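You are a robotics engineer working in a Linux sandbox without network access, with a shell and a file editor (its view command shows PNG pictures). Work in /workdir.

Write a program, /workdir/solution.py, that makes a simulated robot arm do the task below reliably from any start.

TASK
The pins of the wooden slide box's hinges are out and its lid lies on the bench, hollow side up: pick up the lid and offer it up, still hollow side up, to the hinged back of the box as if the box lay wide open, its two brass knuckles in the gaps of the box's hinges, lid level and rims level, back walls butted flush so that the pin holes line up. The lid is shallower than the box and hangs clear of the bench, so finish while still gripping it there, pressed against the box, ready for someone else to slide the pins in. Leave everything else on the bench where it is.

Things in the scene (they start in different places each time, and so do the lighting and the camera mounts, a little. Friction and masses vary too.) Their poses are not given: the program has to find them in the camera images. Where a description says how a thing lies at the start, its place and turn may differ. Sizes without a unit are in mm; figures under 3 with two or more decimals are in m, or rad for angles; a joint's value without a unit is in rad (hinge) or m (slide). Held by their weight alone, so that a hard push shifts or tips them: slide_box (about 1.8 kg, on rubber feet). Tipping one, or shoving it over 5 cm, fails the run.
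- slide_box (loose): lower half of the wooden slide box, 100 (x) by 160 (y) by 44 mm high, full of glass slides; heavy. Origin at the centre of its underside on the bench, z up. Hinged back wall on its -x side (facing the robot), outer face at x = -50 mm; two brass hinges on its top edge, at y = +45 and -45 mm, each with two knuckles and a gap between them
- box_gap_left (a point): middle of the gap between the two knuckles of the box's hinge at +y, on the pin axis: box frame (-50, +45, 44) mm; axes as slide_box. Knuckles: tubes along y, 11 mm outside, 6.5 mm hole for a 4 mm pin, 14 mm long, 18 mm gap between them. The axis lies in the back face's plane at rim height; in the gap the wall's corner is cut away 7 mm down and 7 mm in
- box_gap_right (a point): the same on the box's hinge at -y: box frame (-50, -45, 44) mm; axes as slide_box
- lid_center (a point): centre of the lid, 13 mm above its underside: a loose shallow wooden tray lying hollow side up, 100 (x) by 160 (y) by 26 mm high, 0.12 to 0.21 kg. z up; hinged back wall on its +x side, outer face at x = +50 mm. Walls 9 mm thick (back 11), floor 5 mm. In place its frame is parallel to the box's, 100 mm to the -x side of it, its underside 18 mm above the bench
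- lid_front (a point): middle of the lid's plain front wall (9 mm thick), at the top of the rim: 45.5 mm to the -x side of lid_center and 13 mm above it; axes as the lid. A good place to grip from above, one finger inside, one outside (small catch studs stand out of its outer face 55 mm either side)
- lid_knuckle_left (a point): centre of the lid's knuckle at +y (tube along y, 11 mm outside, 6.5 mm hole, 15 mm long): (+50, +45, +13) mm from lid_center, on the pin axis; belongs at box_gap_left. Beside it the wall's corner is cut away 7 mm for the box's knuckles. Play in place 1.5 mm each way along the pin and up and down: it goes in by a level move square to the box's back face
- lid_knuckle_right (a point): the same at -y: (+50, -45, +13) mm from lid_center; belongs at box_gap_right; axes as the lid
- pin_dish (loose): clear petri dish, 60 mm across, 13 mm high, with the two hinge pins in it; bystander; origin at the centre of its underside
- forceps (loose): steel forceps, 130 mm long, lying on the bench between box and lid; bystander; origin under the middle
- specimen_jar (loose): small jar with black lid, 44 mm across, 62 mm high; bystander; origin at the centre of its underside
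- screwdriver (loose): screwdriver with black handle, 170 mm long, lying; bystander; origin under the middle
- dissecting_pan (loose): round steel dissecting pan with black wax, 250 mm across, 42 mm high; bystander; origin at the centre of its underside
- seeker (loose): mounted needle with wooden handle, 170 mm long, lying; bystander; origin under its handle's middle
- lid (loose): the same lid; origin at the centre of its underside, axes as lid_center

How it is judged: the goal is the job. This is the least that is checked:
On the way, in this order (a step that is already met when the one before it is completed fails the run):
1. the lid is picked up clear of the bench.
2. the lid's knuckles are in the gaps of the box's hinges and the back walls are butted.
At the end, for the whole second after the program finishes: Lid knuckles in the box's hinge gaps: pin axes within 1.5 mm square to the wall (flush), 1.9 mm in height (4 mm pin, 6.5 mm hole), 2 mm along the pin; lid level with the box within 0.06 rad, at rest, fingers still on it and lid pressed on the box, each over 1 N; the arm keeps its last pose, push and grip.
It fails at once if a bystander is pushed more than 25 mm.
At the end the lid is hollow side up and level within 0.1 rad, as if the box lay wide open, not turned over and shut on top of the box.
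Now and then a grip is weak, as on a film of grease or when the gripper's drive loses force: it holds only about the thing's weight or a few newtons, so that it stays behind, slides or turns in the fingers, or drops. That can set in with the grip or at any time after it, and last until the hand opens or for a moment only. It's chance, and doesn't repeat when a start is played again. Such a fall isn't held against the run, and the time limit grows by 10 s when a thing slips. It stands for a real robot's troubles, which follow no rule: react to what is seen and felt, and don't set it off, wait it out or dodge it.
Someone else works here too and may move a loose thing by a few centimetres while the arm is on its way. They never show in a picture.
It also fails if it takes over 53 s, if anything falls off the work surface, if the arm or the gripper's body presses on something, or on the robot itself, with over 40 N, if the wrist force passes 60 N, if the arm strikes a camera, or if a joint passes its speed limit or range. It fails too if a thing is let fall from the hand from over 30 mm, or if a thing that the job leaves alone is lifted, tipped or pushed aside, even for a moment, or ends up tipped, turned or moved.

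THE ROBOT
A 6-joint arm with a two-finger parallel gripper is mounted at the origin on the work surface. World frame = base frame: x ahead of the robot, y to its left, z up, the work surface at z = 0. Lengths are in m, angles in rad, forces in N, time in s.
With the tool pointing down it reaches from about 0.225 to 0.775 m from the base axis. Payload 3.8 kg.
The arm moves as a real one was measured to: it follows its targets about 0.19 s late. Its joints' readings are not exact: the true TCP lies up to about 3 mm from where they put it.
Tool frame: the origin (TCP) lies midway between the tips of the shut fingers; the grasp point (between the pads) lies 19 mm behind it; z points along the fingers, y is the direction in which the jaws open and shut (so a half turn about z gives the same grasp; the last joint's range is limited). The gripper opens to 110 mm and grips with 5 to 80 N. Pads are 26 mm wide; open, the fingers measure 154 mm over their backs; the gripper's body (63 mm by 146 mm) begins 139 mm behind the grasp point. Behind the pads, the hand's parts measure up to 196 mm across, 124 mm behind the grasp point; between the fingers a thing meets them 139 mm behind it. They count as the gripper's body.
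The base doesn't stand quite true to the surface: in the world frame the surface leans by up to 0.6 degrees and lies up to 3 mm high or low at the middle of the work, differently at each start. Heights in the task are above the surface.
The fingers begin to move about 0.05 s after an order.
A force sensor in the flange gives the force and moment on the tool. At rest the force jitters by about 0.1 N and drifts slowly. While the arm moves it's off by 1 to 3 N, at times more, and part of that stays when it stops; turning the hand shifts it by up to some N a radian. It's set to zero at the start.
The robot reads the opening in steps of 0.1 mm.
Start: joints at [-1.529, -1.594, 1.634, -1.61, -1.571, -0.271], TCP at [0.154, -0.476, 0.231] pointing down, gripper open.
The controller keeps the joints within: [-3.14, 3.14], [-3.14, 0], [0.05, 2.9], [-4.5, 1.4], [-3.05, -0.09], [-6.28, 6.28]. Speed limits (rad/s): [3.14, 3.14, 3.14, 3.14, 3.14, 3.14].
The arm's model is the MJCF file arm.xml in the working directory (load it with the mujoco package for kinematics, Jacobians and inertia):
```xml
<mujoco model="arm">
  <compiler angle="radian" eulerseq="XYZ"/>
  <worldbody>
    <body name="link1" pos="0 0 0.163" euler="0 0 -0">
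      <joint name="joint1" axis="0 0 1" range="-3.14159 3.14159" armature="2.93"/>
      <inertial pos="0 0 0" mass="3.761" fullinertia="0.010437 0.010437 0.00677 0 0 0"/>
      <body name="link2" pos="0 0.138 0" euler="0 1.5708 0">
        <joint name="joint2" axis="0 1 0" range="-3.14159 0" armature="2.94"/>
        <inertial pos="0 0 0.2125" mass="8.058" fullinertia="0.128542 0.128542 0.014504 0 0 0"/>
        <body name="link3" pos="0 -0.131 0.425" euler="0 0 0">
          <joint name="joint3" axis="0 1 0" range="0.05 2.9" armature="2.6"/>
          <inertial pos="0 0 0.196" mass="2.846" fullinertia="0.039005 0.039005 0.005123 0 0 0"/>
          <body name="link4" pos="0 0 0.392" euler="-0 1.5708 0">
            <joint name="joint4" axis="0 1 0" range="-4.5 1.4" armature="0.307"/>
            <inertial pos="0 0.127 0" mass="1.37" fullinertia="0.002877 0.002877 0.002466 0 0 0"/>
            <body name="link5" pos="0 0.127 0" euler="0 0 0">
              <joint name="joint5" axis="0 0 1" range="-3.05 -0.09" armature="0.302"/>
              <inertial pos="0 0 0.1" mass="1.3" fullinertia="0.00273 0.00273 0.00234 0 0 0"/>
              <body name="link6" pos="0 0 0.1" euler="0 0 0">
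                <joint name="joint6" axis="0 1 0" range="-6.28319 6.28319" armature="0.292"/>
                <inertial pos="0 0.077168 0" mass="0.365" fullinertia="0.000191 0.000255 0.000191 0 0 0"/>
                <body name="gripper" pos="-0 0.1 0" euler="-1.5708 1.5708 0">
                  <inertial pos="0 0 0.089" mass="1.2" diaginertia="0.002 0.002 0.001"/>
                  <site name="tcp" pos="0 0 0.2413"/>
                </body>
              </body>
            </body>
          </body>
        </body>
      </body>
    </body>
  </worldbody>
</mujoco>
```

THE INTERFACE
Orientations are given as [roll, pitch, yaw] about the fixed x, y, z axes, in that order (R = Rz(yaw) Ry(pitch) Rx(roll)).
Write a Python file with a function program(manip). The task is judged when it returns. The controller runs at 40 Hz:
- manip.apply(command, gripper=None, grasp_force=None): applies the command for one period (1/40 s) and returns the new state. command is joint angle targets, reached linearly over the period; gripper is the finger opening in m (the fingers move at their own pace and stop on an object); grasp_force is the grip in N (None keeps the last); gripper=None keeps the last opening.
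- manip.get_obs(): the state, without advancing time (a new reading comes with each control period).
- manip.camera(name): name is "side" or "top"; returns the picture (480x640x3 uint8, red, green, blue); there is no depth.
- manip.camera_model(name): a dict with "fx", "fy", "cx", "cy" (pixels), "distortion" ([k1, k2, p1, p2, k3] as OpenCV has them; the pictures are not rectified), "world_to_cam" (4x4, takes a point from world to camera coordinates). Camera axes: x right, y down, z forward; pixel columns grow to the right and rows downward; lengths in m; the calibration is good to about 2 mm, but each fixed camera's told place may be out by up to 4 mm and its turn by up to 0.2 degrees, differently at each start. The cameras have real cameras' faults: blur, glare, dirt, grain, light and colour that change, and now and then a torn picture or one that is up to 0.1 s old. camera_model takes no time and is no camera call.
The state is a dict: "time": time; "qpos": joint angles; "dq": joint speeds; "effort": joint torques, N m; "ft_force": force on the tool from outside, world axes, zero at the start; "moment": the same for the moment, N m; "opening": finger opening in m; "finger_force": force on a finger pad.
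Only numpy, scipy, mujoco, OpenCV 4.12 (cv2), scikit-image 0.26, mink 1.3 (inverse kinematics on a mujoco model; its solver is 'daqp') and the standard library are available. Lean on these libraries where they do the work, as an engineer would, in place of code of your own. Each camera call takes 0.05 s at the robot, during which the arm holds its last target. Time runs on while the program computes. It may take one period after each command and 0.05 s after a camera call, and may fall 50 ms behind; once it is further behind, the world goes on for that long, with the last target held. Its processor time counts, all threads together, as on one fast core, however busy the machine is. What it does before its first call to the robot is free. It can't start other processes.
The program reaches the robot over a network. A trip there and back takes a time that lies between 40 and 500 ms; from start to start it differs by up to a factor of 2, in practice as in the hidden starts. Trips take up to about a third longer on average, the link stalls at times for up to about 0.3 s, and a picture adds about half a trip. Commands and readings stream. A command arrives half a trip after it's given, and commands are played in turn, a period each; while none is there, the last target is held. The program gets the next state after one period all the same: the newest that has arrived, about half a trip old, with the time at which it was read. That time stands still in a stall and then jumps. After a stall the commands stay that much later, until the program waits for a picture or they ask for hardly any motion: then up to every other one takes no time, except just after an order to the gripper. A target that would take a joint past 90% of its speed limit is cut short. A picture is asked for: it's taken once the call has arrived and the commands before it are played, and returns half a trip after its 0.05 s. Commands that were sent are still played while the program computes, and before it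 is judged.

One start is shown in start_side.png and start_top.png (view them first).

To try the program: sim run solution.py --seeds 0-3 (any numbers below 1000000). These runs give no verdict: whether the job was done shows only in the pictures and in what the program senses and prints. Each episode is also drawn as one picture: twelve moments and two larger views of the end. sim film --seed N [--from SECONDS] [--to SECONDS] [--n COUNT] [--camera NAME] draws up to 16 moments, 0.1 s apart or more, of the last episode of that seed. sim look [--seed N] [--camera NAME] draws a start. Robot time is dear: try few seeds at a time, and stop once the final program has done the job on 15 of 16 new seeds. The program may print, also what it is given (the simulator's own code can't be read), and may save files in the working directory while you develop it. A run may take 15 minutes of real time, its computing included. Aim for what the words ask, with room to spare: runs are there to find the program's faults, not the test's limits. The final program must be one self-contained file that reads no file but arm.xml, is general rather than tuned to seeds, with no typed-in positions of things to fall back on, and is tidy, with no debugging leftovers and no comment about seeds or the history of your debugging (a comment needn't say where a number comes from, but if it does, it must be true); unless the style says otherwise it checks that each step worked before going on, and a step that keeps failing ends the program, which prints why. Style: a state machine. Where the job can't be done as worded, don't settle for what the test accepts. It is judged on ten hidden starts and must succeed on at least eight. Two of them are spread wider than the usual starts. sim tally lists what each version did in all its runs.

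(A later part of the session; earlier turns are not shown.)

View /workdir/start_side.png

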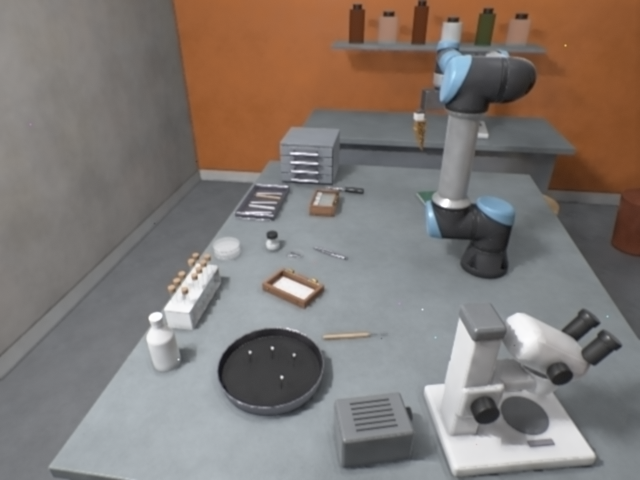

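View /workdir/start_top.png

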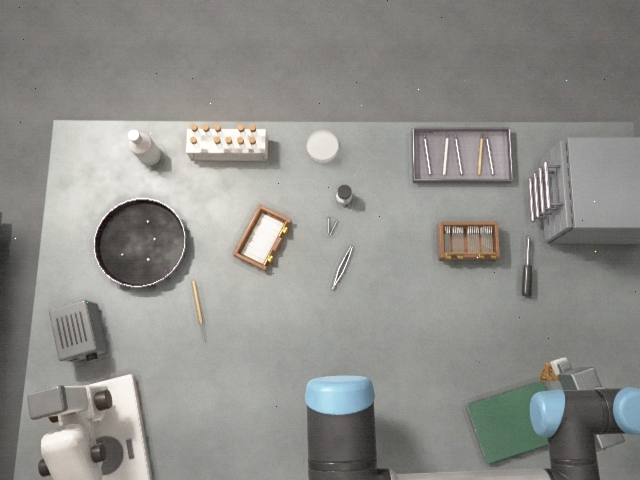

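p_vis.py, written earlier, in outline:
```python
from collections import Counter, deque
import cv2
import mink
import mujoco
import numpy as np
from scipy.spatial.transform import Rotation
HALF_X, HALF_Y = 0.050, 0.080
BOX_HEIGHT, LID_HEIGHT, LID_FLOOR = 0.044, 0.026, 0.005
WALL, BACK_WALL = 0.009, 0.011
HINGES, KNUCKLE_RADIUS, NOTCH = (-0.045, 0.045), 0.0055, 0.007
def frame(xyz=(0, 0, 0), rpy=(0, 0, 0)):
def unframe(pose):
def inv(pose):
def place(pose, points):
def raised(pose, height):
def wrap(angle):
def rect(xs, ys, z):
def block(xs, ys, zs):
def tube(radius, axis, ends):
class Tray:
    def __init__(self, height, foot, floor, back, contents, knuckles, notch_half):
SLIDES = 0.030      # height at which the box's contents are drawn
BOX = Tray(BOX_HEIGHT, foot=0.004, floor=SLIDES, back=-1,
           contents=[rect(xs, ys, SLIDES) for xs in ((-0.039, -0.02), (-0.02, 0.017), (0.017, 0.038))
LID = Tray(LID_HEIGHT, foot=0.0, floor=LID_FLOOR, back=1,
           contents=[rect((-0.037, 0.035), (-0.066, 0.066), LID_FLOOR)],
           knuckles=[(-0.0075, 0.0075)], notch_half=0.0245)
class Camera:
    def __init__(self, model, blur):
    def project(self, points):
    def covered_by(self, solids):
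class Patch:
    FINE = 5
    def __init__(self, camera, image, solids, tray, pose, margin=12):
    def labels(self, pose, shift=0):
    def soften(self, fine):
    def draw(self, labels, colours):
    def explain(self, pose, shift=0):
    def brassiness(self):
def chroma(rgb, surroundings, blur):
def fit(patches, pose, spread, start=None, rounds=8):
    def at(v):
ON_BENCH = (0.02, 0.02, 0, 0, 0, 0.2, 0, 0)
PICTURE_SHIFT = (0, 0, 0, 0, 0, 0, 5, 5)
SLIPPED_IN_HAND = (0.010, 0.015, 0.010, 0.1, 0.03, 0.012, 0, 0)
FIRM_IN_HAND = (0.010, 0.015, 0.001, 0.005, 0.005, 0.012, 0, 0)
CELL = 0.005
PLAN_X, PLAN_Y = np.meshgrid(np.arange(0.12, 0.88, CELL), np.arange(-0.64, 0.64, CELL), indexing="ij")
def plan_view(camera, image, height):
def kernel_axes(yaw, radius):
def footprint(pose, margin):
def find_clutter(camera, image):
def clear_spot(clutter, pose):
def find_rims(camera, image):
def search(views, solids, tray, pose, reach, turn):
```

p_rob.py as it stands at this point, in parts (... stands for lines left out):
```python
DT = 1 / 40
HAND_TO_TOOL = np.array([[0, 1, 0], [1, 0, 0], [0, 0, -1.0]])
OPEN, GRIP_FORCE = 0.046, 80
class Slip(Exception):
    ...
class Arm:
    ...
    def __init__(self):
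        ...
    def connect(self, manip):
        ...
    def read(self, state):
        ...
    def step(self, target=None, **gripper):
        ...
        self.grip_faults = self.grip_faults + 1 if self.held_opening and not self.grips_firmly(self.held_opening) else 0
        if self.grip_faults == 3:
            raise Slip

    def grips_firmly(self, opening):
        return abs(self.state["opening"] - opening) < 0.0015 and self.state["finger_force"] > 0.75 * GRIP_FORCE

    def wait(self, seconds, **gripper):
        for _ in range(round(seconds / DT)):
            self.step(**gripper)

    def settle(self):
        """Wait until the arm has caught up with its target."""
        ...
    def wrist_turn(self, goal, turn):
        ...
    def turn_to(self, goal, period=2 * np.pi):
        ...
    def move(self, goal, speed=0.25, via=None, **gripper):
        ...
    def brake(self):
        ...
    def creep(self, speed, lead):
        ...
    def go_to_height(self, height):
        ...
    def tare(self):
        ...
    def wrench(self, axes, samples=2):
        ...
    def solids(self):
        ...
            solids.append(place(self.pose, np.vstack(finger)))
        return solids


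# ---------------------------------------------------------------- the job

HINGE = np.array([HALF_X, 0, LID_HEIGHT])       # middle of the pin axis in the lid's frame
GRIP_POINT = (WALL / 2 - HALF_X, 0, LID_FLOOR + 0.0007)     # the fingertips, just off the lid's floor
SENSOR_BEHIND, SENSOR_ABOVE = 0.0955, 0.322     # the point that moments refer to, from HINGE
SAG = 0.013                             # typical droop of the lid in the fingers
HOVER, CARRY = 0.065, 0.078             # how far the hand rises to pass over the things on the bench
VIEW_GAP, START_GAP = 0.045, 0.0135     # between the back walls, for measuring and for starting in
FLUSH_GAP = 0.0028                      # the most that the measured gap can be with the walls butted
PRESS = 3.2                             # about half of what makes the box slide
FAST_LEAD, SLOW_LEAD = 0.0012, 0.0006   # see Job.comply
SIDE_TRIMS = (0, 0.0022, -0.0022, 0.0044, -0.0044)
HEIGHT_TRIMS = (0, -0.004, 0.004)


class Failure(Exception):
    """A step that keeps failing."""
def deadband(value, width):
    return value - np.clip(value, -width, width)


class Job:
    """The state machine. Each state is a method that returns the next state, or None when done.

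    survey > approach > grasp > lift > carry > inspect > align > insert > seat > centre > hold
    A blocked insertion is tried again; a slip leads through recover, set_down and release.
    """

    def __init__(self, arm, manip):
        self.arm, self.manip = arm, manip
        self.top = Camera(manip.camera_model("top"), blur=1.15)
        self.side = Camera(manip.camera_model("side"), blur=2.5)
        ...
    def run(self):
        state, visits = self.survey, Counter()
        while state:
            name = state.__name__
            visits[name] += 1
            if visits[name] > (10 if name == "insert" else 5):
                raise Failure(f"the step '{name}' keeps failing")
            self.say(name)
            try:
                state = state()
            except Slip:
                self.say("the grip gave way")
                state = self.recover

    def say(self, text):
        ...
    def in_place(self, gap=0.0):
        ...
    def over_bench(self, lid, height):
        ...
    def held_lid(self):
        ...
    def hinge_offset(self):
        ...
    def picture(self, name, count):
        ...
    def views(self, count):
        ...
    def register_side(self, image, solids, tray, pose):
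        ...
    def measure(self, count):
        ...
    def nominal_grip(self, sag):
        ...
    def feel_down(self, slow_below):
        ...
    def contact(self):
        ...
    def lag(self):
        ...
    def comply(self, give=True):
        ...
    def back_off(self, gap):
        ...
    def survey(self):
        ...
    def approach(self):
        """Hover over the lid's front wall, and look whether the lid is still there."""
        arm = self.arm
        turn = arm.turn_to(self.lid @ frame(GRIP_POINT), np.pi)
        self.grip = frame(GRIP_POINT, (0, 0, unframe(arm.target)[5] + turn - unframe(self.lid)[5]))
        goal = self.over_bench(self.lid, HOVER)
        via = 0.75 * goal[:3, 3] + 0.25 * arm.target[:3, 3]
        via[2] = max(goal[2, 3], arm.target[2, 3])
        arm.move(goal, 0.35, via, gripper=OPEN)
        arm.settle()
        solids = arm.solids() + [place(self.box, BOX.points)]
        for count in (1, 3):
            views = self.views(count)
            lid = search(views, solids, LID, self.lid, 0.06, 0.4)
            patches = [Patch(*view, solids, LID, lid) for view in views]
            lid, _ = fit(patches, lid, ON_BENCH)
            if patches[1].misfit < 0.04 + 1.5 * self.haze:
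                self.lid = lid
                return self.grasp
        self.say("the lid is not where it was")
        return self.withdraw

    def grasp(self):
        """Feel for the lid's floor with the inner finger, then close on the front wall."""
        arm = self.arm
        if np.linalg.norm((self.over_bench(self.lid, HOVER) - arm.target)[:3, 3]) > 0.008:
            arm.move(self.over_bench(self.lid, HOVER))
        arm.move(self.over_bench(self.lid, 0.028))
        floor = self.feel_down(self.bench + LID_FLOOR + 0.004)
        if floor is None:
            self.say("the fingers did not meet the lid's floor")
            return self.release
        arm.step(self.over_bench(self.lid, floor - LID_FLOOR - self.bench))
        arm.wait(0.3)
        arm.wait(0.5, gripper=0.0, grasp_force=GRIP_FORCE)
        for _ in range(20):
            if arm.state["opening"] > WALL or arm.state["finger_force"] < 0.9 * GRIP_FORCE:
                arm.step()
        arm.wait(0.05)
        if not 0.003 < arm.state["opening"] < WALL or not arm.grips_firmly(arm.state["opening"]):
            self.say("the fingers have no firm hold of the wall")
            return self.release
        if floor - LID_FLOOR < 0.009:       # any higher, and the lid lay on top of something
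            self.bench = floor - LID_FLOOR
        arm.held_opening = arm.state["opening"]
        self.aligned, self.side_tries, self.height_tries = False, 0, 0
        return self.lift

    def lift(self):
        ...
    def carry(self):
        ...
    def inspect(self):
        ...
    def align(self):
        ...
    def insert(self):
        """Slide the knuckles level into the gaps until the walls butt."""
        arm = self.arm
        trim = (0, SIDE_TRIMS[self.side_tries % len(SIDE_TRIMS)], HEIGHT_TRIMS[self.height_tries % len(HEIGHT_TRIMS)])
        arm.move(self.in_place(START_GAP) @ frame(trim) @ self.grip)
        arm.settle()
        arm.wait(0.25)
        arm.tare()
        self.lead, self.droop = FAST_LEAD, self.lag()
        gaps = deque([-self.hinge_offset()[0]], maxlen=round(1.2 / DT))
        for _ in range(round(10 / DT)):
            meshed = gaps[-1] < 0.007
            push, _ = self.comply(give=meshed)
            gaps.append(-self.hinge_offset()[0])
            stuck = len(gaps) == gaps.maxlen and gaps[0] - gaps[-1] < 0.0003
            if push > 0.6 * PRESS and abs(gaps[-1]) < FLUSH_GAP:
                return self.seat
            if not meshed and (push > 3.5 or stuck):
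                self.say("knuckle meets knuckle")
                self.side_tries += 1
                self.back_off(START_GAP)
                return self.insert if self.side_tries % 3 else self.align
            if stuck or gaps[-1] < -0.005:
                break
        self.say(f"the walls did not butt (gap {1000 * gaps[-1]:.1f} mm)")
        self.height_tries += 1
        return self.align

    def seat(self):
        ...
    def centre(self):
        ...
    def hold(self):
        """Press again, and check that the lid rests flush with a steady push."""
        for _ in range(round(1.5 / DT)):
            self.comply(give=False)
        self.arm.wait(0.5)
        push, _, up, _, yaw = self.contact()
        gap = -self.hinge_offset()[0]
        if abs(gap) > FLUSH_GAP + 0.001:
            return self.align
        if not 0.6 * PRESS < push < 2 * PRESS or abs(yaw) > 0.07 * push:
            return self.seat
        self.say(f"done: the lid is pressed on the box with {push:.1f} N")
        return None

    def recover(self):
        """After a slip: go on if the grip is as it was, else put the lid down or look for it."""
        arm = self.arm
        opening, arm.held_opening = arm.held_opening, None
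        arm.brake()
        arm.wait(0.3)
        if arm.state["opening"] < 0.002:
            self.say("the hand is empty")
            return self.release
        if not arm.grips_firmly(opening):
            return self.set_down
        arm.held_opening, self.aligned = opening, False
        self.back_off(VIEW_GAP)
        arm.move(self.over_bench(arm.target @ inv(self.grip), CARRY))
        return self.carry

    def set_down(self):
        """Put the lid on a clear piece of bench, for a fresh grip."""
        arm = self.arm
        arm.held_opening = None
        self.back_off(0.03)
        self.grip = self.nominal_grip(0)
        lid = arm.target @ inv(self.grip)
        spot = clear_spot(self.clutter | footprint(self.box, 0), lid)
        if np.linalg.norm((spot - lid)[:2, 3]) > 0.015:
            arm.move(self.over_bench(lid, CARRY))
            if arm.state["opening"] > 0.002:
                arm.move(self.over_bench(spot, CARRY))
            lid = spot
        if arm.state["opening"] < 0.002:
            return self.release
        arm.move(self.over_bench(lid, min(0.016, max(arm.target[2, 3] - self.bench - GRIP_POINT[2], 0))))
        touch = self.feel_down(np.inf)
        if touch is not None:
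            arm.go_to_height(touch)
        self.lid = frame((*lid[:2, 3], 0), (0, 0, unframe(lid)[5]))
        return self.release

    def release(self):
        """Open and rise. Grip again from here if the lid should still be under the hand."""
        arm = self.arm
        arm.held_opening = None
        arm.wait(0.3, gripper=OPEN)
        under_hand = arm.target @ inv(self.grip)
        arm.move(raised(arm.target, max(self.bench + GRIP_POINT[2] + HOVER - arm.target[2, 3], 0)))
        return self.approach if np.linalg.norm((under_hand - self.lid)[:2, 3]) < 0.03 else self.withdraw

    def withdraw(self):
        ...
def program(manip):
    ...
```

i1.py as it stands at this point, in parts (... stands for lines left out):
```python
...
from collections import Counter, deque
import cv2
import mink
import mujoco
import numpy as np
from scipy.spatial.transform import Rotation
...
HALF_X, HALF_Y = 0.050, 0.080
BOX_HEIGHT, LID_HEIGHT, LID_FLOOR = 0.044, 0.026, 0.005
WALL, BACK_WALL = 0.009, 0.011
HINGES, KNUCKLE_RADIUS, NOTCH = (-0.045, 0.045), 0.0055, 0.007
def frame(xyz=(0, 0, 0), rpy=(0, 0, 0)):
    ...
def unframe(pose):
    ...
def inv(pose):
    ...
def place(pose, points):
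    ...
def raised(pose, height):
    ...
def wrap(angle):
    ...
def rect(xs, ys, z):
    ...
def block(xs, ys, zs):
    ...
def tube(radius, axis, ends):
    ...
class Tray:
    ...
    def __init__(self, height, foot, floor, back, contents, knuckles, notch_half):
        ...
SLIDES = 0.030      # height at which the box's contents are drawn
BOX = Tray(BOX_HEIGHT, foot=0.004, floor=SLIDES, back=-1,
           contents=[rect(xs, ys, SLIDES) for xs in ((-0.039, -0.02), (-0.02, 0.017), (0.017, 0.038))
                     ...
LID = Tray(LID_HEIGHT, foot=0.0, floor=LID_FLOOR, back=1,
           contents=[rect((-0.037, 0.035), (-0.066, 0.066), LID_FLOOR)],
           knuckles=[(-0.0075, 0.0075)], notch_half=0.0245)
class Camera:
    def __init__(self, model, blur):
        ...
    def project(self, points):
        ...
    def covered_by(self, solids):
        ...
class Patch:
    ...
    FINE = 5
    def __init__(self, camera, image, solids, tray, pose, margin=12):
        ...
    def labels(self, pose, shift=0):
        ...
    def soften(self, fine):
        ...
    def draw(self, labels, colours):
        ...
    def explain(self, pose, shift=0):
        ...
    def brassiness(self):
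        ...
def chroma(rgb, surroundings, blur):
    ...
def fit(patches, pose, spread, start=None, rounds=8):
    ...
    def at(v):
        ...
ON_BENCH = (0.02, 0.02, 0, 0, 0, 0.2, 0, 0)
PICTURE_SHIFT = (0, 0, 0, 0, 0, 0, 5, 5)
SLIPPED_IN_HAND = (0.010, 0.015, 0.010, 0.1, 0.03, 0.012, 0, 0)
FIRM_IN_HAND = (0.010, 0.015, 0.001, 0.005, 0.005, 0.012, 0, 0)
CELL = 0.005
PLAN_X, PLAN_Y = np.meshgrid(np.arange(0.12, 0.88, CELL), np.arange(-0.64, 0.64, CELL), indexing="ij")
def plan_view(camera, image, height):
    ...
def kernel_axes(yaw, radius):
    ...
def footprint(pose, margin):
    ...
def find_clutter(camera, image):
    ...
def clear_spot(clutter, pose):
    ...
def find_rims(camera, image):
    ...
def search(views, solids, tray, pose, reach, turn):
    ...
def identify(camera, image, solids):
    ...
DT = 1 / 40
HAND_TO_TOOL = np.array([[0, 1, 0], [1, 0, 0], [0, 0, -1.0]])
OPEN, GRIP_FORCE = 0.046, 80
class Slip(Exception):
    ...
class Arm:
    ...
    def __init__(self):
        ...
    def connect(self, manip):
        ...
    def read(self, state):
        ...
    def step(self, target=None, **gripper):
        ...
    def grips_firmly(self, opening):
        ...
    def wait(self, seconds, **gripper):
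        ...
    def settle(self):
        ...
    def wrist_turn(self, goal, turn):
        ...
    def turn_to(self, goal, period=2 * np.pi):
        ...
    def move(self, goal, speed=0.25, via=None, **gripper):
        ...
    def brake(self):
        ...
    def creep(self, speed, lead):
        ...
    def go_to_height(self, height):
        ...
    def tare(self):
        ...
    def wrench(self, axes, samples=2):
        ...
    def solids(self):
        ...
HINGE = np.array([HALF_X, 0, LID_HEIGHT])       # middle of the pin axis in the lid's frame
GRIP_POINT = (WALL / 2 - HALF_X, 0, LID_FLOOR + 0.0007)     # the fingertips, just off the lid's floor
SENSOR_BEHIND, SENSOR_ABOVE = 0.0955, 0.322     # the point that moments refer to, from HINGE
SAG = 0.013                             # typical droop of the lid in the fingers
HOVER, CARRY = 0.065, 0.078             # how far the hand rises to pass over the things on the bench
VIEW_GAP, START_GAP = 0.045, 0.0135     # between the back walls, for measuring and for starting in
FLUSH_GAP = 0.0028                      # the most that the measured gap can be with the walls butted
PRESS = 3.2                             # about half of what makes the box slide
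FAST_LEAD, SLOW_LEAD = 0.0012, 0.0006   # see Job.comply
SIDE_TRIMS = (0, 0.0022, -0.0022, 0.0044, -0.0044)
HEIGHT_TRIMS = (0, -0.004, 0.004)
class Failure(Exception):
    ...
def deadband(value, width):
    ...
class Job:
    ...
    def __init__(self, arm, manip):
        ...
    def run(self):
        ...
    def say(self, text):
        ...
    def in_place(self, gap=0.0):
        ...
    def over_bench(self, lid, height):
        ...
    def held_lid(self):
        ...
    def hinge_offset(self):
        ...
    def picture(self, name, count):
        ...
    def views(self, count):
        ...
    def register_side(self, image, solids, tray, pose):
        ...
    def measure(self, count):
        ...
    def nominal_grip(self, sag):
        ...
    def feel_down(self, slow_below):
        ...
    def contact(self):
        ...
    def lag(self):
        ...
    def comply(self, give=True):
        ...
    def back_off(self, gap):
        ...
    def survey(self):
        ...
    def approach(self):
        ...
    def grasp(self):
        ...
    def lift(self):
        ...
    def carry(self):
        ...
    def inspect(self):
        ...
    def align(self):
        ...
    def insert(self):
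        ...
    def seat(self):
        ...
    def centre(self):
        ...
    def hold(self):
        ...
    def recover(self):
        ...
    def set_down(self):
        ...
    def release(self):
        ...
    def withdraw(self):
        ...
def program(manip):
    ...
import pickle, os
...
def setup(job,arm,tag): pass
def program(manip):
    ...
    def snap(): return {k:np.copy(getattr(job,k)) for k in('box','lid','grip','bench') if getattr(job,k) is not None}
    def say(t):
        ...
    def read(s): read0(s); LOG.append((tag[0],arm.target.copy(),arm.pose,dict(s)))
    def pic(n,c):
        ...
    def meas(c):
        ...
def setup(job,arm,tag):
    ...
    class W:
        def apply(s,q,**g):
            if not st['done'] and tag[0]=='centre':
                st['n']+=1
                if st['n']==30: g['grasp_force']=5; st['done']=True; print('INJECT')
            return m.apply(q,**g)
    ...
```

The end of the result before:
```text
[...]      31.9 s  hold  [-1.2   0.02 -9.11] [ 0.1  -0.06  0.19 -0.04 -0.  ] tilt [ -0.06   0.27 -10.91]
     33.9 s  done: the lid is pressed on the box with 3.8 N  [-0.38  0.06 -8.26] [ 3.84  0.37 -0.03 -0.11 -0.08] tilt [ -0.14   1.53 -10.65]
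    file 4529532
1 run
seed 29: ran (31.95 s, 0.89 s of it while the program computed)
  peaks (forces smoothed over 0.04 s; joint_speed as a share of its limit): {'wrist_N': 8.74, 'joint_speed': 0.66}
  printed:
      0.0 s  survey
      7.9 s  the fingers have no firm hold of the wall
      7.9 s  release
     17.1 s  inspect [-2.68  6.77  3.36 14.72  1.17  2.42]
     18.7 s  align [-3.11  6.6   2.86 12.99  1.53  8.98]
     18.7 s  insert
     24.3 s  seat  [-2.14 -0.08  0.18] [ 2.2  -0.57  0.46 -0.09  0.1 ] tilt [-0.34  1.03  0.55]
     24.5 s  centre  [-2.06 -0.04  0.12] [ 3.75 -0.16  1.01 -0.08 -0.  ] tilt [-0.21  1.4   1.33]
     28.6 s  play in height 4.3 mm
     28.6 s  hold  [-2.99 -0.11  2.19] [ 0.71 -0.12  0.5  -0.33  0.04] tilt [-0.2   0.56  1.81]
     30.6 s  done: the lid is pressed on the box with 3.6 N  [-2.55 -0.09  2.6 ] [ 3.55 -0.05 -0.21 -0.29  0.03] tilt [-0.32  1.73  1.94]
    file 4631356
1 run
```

```bash
cd /workdir; python - <<'E'
import pickle,numpy as np
np.set_printoptions(precision=1,suppress=True,linewidth=200)
for k in(4631356,):
  L=pickle.load(open(f'/workdir/data/r{k}.pkl','rb'))['log']
  last=None
  for i,(tag,T,H,o) in enumerate(L):
    k=(tag,round(o['opening']*1e3,1),round(o['finger_force']/3))
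    if k!=last and o['opening']<0.012 and o['time']<21: print(tag,round(o['time'],2),H[:3,3]*1e3,round(o['opening']*1e3,1),round(o['finger_force'],1))
    last=k
from p_vis import *
t=[]
import glob
for f in sorted(glob.glob('data/r*.pkl'))[8:26:2]:
    d=pickle.load(open(f,'rb')); s=d['shots'][0]; c=Camera(d['cm']['top'],1); im=s['im'].astype(np.float32); s2=d['shots'][2]
    cl=(find_clutter(c,im)&~footprint(s2['lid'],.02))|footprint(d['box'],0); p=plan_view(c,im,0)[...,::-1].copy(); p[cl]=p[cl]*.3+[0,0,170]
    for T in (d['box']@frame((-.145,0,0)),frame((.47,0,0),(0,0,1))):
        sp=clear_spot(cl,T); q=place(sp,rect((-.05,.05),(-.08,.08),0)); cv2.polylines(p,[np.int32(np.c_[(q[:,1]+.64)/CELL,(q[:,0]-.12)/CELL])],1,(0,255,0))
    t.append(cv2.resize(p[::-1,::-1].astype(np.uint8),None,fx=2.3,fy=2.3))
cv2.imwrite('pics/s.png',np.vstack([np.hstack(t[i:i+3]) for i in(0,3,6)]))
E
python plot.py 4631356 4324782
```

View /workdir/pics/s.png

View /workdir/pics/e.png

```text
grasp 7.15 [ 551.4 -173.3    7.3] 8.3 6.1
grasp 7.17 [ 551.4 -173.2    7.3] 6.4 80.1
grasp 7.35 [ 551.4 -173.3    7.4] 5.9 45.0
grasp 7.38 [ 551.4 -173.3    7.4] 7.3 18.8
grasp 7.4 [ 551.4 -173.3    7.4] 8.1 10.5
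grasp 7.42 [ 551.4 -173.3    7.4] 8.2 8.6
grasp 7.45 [ 551.4 -173.3    7.4] 8.3 8.0
release 7.95 [ 551.4 -173.3    7.4] 8.3 7.7
release 8.07 [ 551.4 -173.3    7.4] 9.9 0.0
grasp 13.19 [ 550.8 -172.7    6.9] 8.5 5.3
grasp 13.22 [ 550.7 -172.7    6.9] 5.4 71.3
grasp 13.24 [ 550.7 -172.7    6.9] 4.7 80.1
grasp 13.27 [ 550.7 -172.7    6.9] 4.6 80.0
lift 13.48 [ 550.7 -172.7    6.9] 4.6 80.0
carry 14.21 [ 551.1 -172.9   65.8] 4.6 80.0
inspect 16.72 [394.4 272.5  84.8] 4.6 80.0
align 18.23 [395.8 270.6  44.7] 4.6 80.0
insert 19.94 [395.9 269.4  27.9] 4.6 80.0
```

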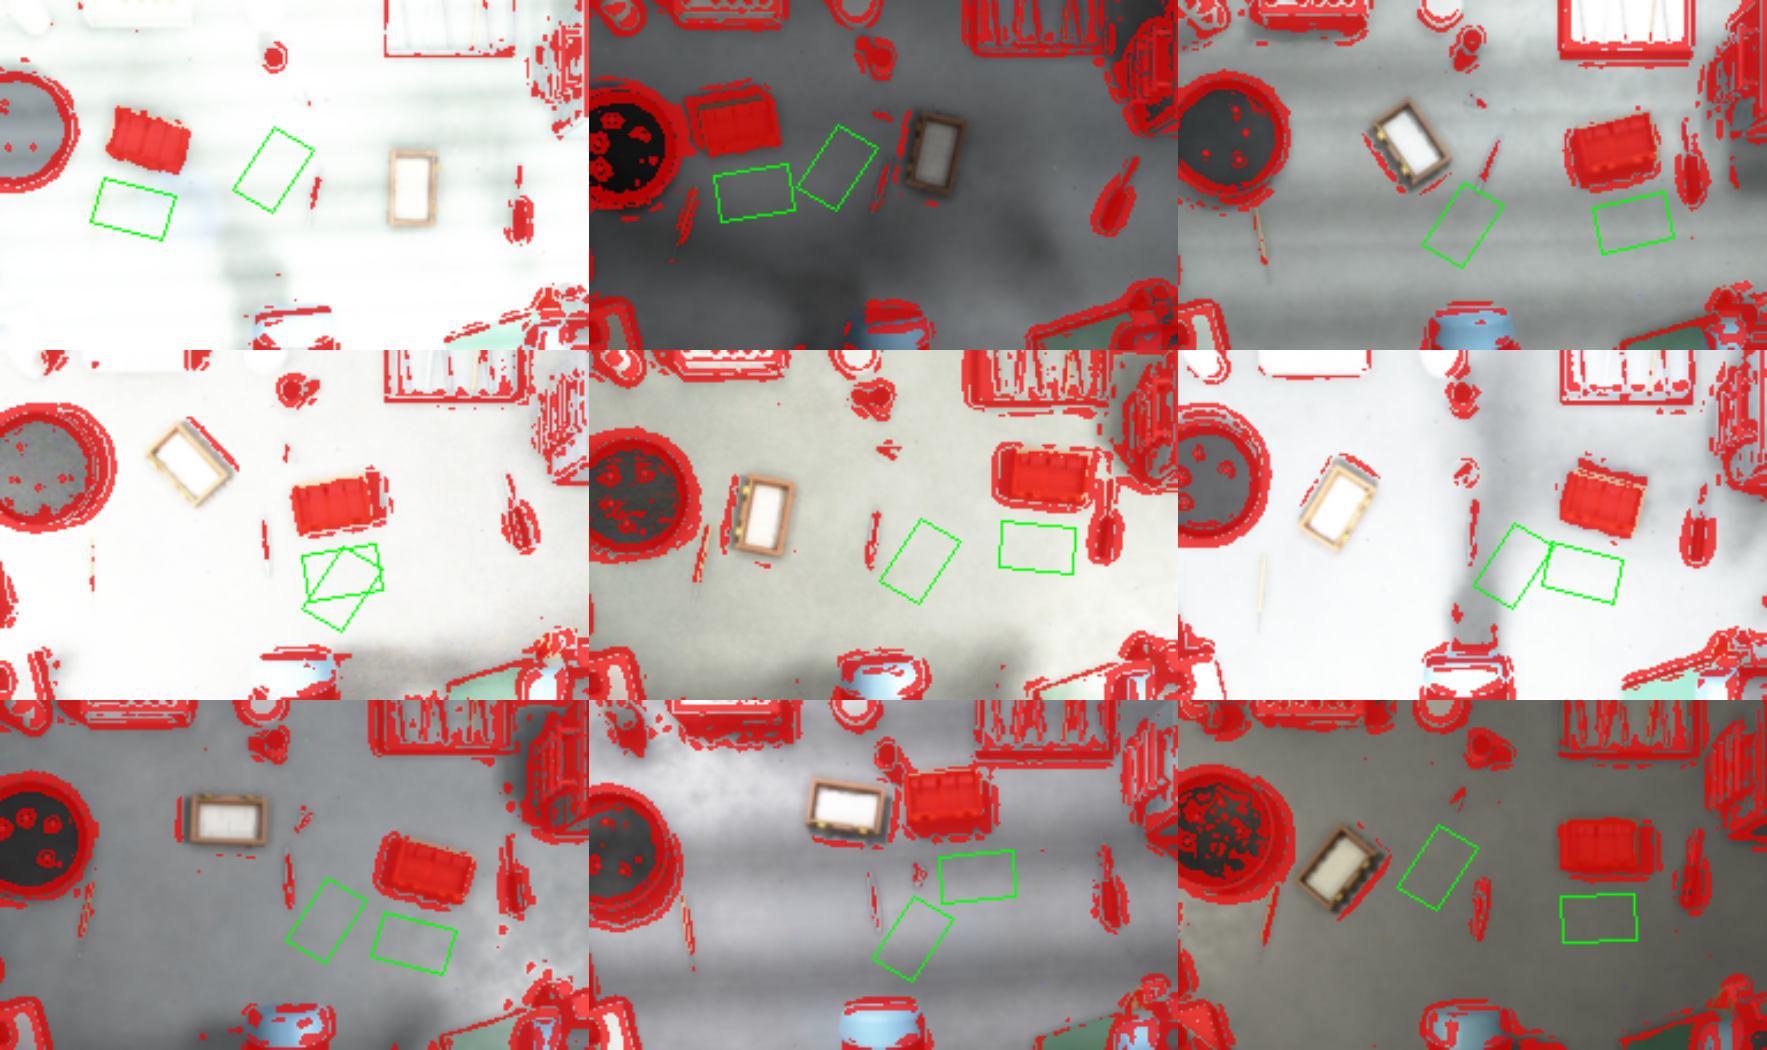

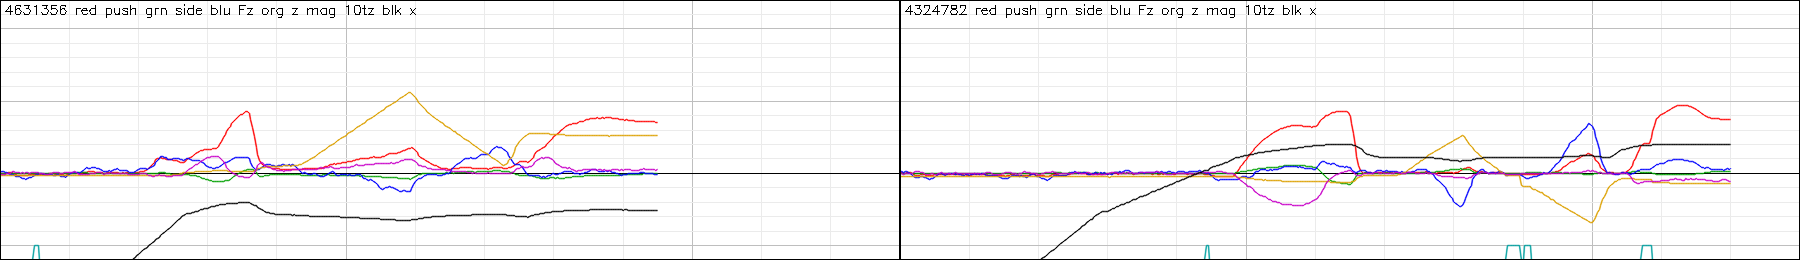

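```bash
cd /workdir; python - <<'E'
def sub(s,a,b):
    assert a in s,a
    return s.replace(a,b)
s=open('p_rob.py').read()
s=sub(s,'''    survey > approach > grasp > lift > carry > inspect > align > insert > seat > centre > hold
    A blocked insertion is tried again; a slip leads through recover, set_down and release.
''','''    The way through: survey, approach, grasp, lift, carry, inspect, align, insert, seat, centre, hold.
    A blocked insertion goes back to insert or align. After a slip, recover leads on to set_down
    and regrip if the lid is still in the fingers, or to release and withdraw if it is lost.
''')
s=sub(s,'(10 if name == "insert" else 5)','(10 if name == "insert" else 6)')
s=sub(s,'''                self.lid = lid
                return self.grasp
''','''                self.lid = lid
                if np.linalg.norm((self.over_bench(lid, HOVER) - arm.target)[:3, 3]) > 0.008:
                    arm.move(self.over_bench(lid, HOVER))
                arm.move(self.over_bench(lid, LID_HEIGHT + 0.002))
                return self.grasp
''')
s=sub(s,'''"""Hover over the lid's front wall, and look whether the lid is still there."""''','''"""Hover over the lid's front wall, look where the lid is now, and come down to its rim."""''')
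a=s.index("        if np.linalg.norm((self.over_bench(self.lid, HOVER)"); b=s.index("        if floor - LID_FLOOR < 0.009")
s=s[:a]+'''        floor = self.feel_down(self.bench + LID_FLOOR + 0.004)
        if floor is None:
            self.say("the fingers did not meet the lid's floor")
            return self.release
        arm.go_to_height(floor + TIP_CLEARANCE)
        arm.wait(0.3)
        for _ in range(round(1.2 / DT)):
            arm.step(gripper=0.0, grasp_force=GRIP_FORCE)
            if arm.state["opening"] < WALL:
                break
        arm.wait(0.25)
        if not 0.003 < arm.state["opening"] < WALL + 0.001:
            self.say("the fingers did not close on the wall")
            return self.release
        if not arm.grips_firmly(arm.state["opening"]):
            self.say("the grip is weak")
            return self.regrip
'''+s[b:]
s=sub(s,"GRIP_POINT = (WALL / 2 - HALF_X, 0, LID_FLOOR + 0.0007)     # the fingertips, just off the lid's floor","TIP_CLEARANCE = 0.0007                  # between the inner fingertip and the lid's floor\nGRIP_POINT = (WALL / 2 - HALF_X, 0, LID_FLOOR + TIP_CLEARANCE)")
s=sub(s,"if push > 0.6 * PRESS and abs(gaps[-1]) < FLUSH_GAP:","if push > 0.6 * PRESS and gaps[-1] < FLUSH_GAP:")
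s=sub(s,"gaps[-1] < -0.005","gaps[-1] < -0.006")
s=sub(s,"if abs(gap) > FLUSH_GAP + 0.001:","if not -0.006 < gap < FLUSH_GAP:")
s=sub(s,"FAST_LEAD, SLOW_LEAD = 0.0012,","FAST_LEAD, SLOW_LEAD = 0.0014,")
a=s.index("        arm.held_opening, self.aligned = opening, False"); b=s.index("    def release(self)")
s=s[:a]+'''        arm.held_opening = opening
        if self.aligned:
            self.aligned = False
            return self.align
        arm.move(self.over_bench(arm.target @ inv(self.grip), CARRY))
        return self.carry

    def set_down(self):
        """Put the lid on a clear piece of bench, for a fresh grip."""
        arm = self.arm
        arm.held_opening = None
        self.back_off(VIEW_GAP - 0.005)
        self.grip = self.nominal_grip(0)
        lid = arm.target @ inv(self.grip)
        spot = clear_spot(self.clutter | footprint(self.box, 0), lid)
        height = np.clip(lid[2, 3] - self.bench, 0, 0.014)
        far = np.linalg.norm((spot - lid)[:2, 3]) > 0.025
        for pose, above in ([(lid, CARRY), (spot, CARRY)] if far else []) + [(spot, height)]:
            arm.move(self.over_bench(pose, above))
            if arm.hand_is_empty():
                return self.release
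        touch = self.feel_down(np.inf)
        if touch is None:
            return self.release
        arm.go_to_height(touch)
        self.lid = spot
        return self.regrip

    def regrip(self):
        """Let go of the lid where it lies, keeping its wall between the fingers."""
        self.arm.go_to_height(self.arm.target[2, 3] + 0.0025)
        self.arm.wait(0.4, gripper=OPEN)
        return self.grasp

'''+s[b:]
s=sub(s,'''        if arm.state["opening"] < 0.002:
            self.say("the hand is empty")''','''        if arm.hand_is_empty():
            self.say("the hand is empty")''')
s=sub(s,'''    def wait(self, seconds''','''    def hand_is_empty(self):
        return self.state["opening"] < 0.002

    def wait(self, seconds''')
# regrip: open first, so that a slid lid is not lifted again
s=sub(s,'''        self.arm.go_to_height(self.arm.target[2, 3] + 0.0025)
        self.arm.wait(0.4, gripper=OPEN)
''','''        self.arm.step(gripper=OPEN)
        self.arm.go_to_height(self.arm.target[2, 3] + 0.0025)
        self.arm.wait(0.4)
''')
open('p_rob.py','w').write(s)
E
cat p_vis.py p_rob.py > solution.py
mk(){ cat p_vis.py p_rob.py p_dev.py > $1; cat >> $1; }
weak(){ mk $1 <<E
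def setup(job,arm,tag):
    m=arm.manip; st=dict(n=0,done=False)
    class W:
        def apply(s,q,**g):
            if not st['done'] and tag[0]=='$2':
                st['n']+=1
                if st['n']==$3: $4; st['done']=True; print('INJECT')
            return m.apply(q,**g)
    arm.manip=W()
E
}
weak i1.py centre 30 "g['grasp_force']=5"; weak i2.py carry 45 "g['grasp_force']=5"; weak i3.py seat 3 "g['gripper']=0.03"; weak i4.py insert 70 "g['gripper']=0.03"
(sim run i1.py --seeds 30; sim run i2.py --seeds 31; sim run i3.py --seeds 32-33;  sim run i4.py --seeds 34) | grep -v drawn
```

```text
seed 30: ran (45.39 s, 1.1 s of it while the program computed)
  peaks (forces smoothed over 0.04 s; joint_speed as a share of its limit): {'wrist_N': 12.39, 'joint_speed': 0.68}
  printed:
      0.0 s  survey
     12.1 s  inspect [-5.74 -0.03  2.5  -0.88  2.24 14.67]
     13.8 s  align [-5.64 -0.15  2.07 -0.84 -0.9  11.92]
     13.8 s  insert
     20.3 s  seat  [-0.45  0.04 -0.38] [ 2.08  0.39  0.32  0.   -0.15] tilt [ 0.03  1.14 -0.06]
     20.9 s  centre  [-0.25  0.01 -0.58] [ 4.31 -0.44  0.58  0.   -0.03] tilt [-0.25  1.86 -3.  ]
    INJECT
     21.8 s  the grip gave way
     21.8 s  recover
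     22.3 s  set_down
     25.9 s  regrip
     29.4 s  inspect [-5.66  0.01  4.04 -3.3   1.62 19.59]
     31.1 s  align [-5.38 -0.37  3.06 -5.72  0.18 15.34]
     31.1 s  insert
     37.9 s  seat  [-0.16  0.03 -0.34] [ 2.07  0.35  0.53  0.   -0.12] tilt [ 0.01  1.08 -0.04]
     38.3 s  centre  [-0.05  0.05 -0.49] [ 4.78 -0.09  1.42  0.09 -0.04] tilt [-0.14  1.83 -1.22]
     42.0 s  play in height 4.6 mm
     42.0 s  hold  [-0.9   0.   -1.76] [ 0.2  -0.04  0.54 -0.05 -0.01] tilt [-0.06  0.32 -2.5 ]
     44.0 s  done: the lid is pressed on the box with 3.4 N  [-0.05  0.05 -0.74] [ 3.42  0.13  0.28 -0.03 -0.06] tilt [-0.07  1.59 -2.43]
    file 4700527
1 run
seed 31: ran (41.76 s, 0.98 s of it while the program computed)
  peaks (forces smoothed over 0.04 s; joint_speed as a share of its limit): {'wrist_N': 10.36, 'joint_speed': 0.55}; upsets: ['lid was moved 18 mm at 2.9 s']
  printed:
      0.0 s  survey
    INJECT
     10.6 s  the grip gave way
     10.6 s  recover
     11.1 s  set_down
     15.3 s  regrip
     17.8 s  the grip gave way
     17.8 s  recover
     18.3 s  the hand is empty
     18.3 s  release
     26.4 s  inspect [ 8.08 -2.6   2.48 -1.49  1.47  8.54]
     27.9 s  align [ 6.89 -2.35  2.05 -1.16  0.77  6.63]
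     27.9 s  insert
     34.0 s  seat  [-0.51  0.02 -0.29] [ 2.42 -0.15  0.27 -0.12  0.11] tilt [0.23 0.96 0.12]
     34.2 s  centre  [-0.44  0.02 -0.42] [ 4.37  0.29  0.86 -0.1  -0.02] tilt [0.38 1.44 0.61]
     38.4 s  play in height 5.9 mm
     38.4 s  hold  [-1.25  0.07 -1.63] [-0.03 -0.01  0.07 -0.23  0.01] tilt [0.26 0.27 1.46]
     40.4 s  done: the lid is pressed on the box with 3.3 N  [-0.53 -0.03 -0.26] [ 3.26 -0.45  0.68 -0.06  0.07] tilt [0.21 1.17 1.27]
    file 4802513
1 run
seed 32: stopped at 53.00 s: out of time (53.0 s, 2.4 s of it while the program computed)
  peaks (forces smoothed over 0.04 s; joint_speed as a share of its limit): {'wrist_N': 16.83, 'joint_speed': 0.69}
  printed:
      0.0 s  survey
     11.9 s  inspect [-2.4   8.45 -1.01  4.95  3.1  14.21]
     13.6 s  align [-2.34  8.56 -0.95  5.86  0.27 12.62]
     13.6 s  insert
     20.0 s  seat  [ 0.08  0.06 -0.39] [ 2.31 -0.    0.83  0.03 -0.02] tilt [ 0.16  1.21 -0.02]
    INJECT
     20.2 s  centre  [ 0.12  0.06 -0.53] [ 4.18 -0.08  1.26 -0.01 -0.01] tilt [ 0.17  1.76 -0.05]
     20.3 s  the grip gave way
     20.3 s  recover
     20.8 s  set_down
     26.9 s  regrip
     29.3 s  the fingers did not close on the wall
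     29.3 s  release
     30.8 s  the lid is not where it was
     30.8 s  withdraw
     34.9 s  survey
     43.9 s  inspect [-1.53  0.36 -3.61 10.65 -0.42  6.92]
     45.7 s  align [-1.85  0.52 -2.6  12.62 -0.74  3.73]
     45.7 s  insert
     52.9 s  seat  [-1.05  0.13 -1.49] [ 2.    0.12 -0.6  -0.21 -0.01] tilt [0.33 1.58 7.25]
seed 33: ran (41.16 s, 1.42 s of it while the program computed)
  peaks (forces smoothed over 0.04 s; joint_speed as a share of its limit): {'wrist_N': 10.59, 'joint_speed': 0.63}; upsets: ['lid was moved 18 mm at 3.1 s']
  printed:
      0.0 s  survey
     12.1 s  inspect [-0.84 -0.08  2.66  1.59 11.29  8.71]
     13.6 s  align [-0.63  0.12  2.29  4.56  9.33  9.32]
     13.6 s  insert
     19.6 s  seat  [-0.3   0.08 -0.4 ] [ 2.47  0.24  0.02 -0.05 -0.1 ] tilt [ 0.27  1.21 -0.09]
    INJECT
     19.8 s  centre  [ 0.04  0.05 -0.34] [ 2.79  0.08  0.75 -0.03 -0.04] tilt [ 0.19  0.96 -0.54]
     19.8 s  the grip gave way
     19.8 s  recover
     20.3 s  set_down
     23.3 s  regrip
     26.5 s  inspect [-0.73  0.85  1.73  1.25 12.39 10.18]
     28.1 s  align [-0.43  0.65  0.63  2.84 11.73 11.03]
     28.1 s  insert
     34.6 s  seat  [ 0.01  0.08 -0.99] [ 2.35  0.18  0.33 -0.02 -0.04] tilt [ 0.27  1.23 -0.69]
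     34.8 s  centre  [ 0.05  0.08 -1.1 ] [ 4.21  0.2   0.94 -0.02 -0.04] tilt [ 0.29  1.67 -0.75]
     37.8 s  play in height 4.7 mm
     37.8 s  hold  [-0.82  0.05 -3.95] [ 0.33  0.03  0.92 -0.03  0.  ] tilt [ 0.17  0.44 -0.88]
     39.8 s  done: the lid is pressed on the box with 3.1 N  [-0.03 -0.   -2.79] [ 3.05 -0.41  0.59 -0.11  0.01] tilt [ 0.11  1.36 -0.98]
    file 4904196
2 run
seed 34: ran (45.98 s, 1.57 s of it while the program computed)
  peaks (forces smoothed over 0.04 s; joint_speed as a share of its limit): {'wrist_N': 13.36, 'joint_speed': 0.48}
  printed:
      0.0 s  survey
     11.4 s  inspect [-1.63 -1.72  4.23  1.07 -2.01 11.08]
     12.9 s  align [-2.11 -1.88  3.77  2.7  -0.94 12.62]
     12.9 s  insert
    INJECT
     16.1 s  the grip gave way
     16.1 s  recover
     16.6 s  set_down
     22.0 s  regrip
     24.0 s  the fingers did not close on the wall
     24.0 s  release
     31.7 s  inspect [-1.6   0.86  4.3   0.74 -3.96  8.15]
     33.2 s  align [-1.89  0.78  3.53  2.19 -3.56 14.05]
     33.2 s  insert
     39.2 s  seat  [-0.11  0.02 -0.41] [ 2.58 -0.1   0.41 -0.05  0.03] tilt [-0.07  1.27  0.08]
     39.3 s  centre  [-0.07  0.03 -0.53] [ 4.05 -0.09  0.82 -0.07  0.02] tilt [-0.09  1.7   0.16]
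     42.6 s  play in height 4.4 mm
     42.6 s  hold  [-0.94 -0.01 -1.09] [ 0.   -0.02 -0.14 -0.03  0.01] tilt [-0.04  0.42  0.17]
     44.6 s  done: the lid is pressed on the box with 3.3 N  [-0.09  0.05 -0.78] [ 3.25  0.05 -0.01 -0.09  0.02] tilt [-0.05  1.62  0.28]
    file 5008882
1 run
```

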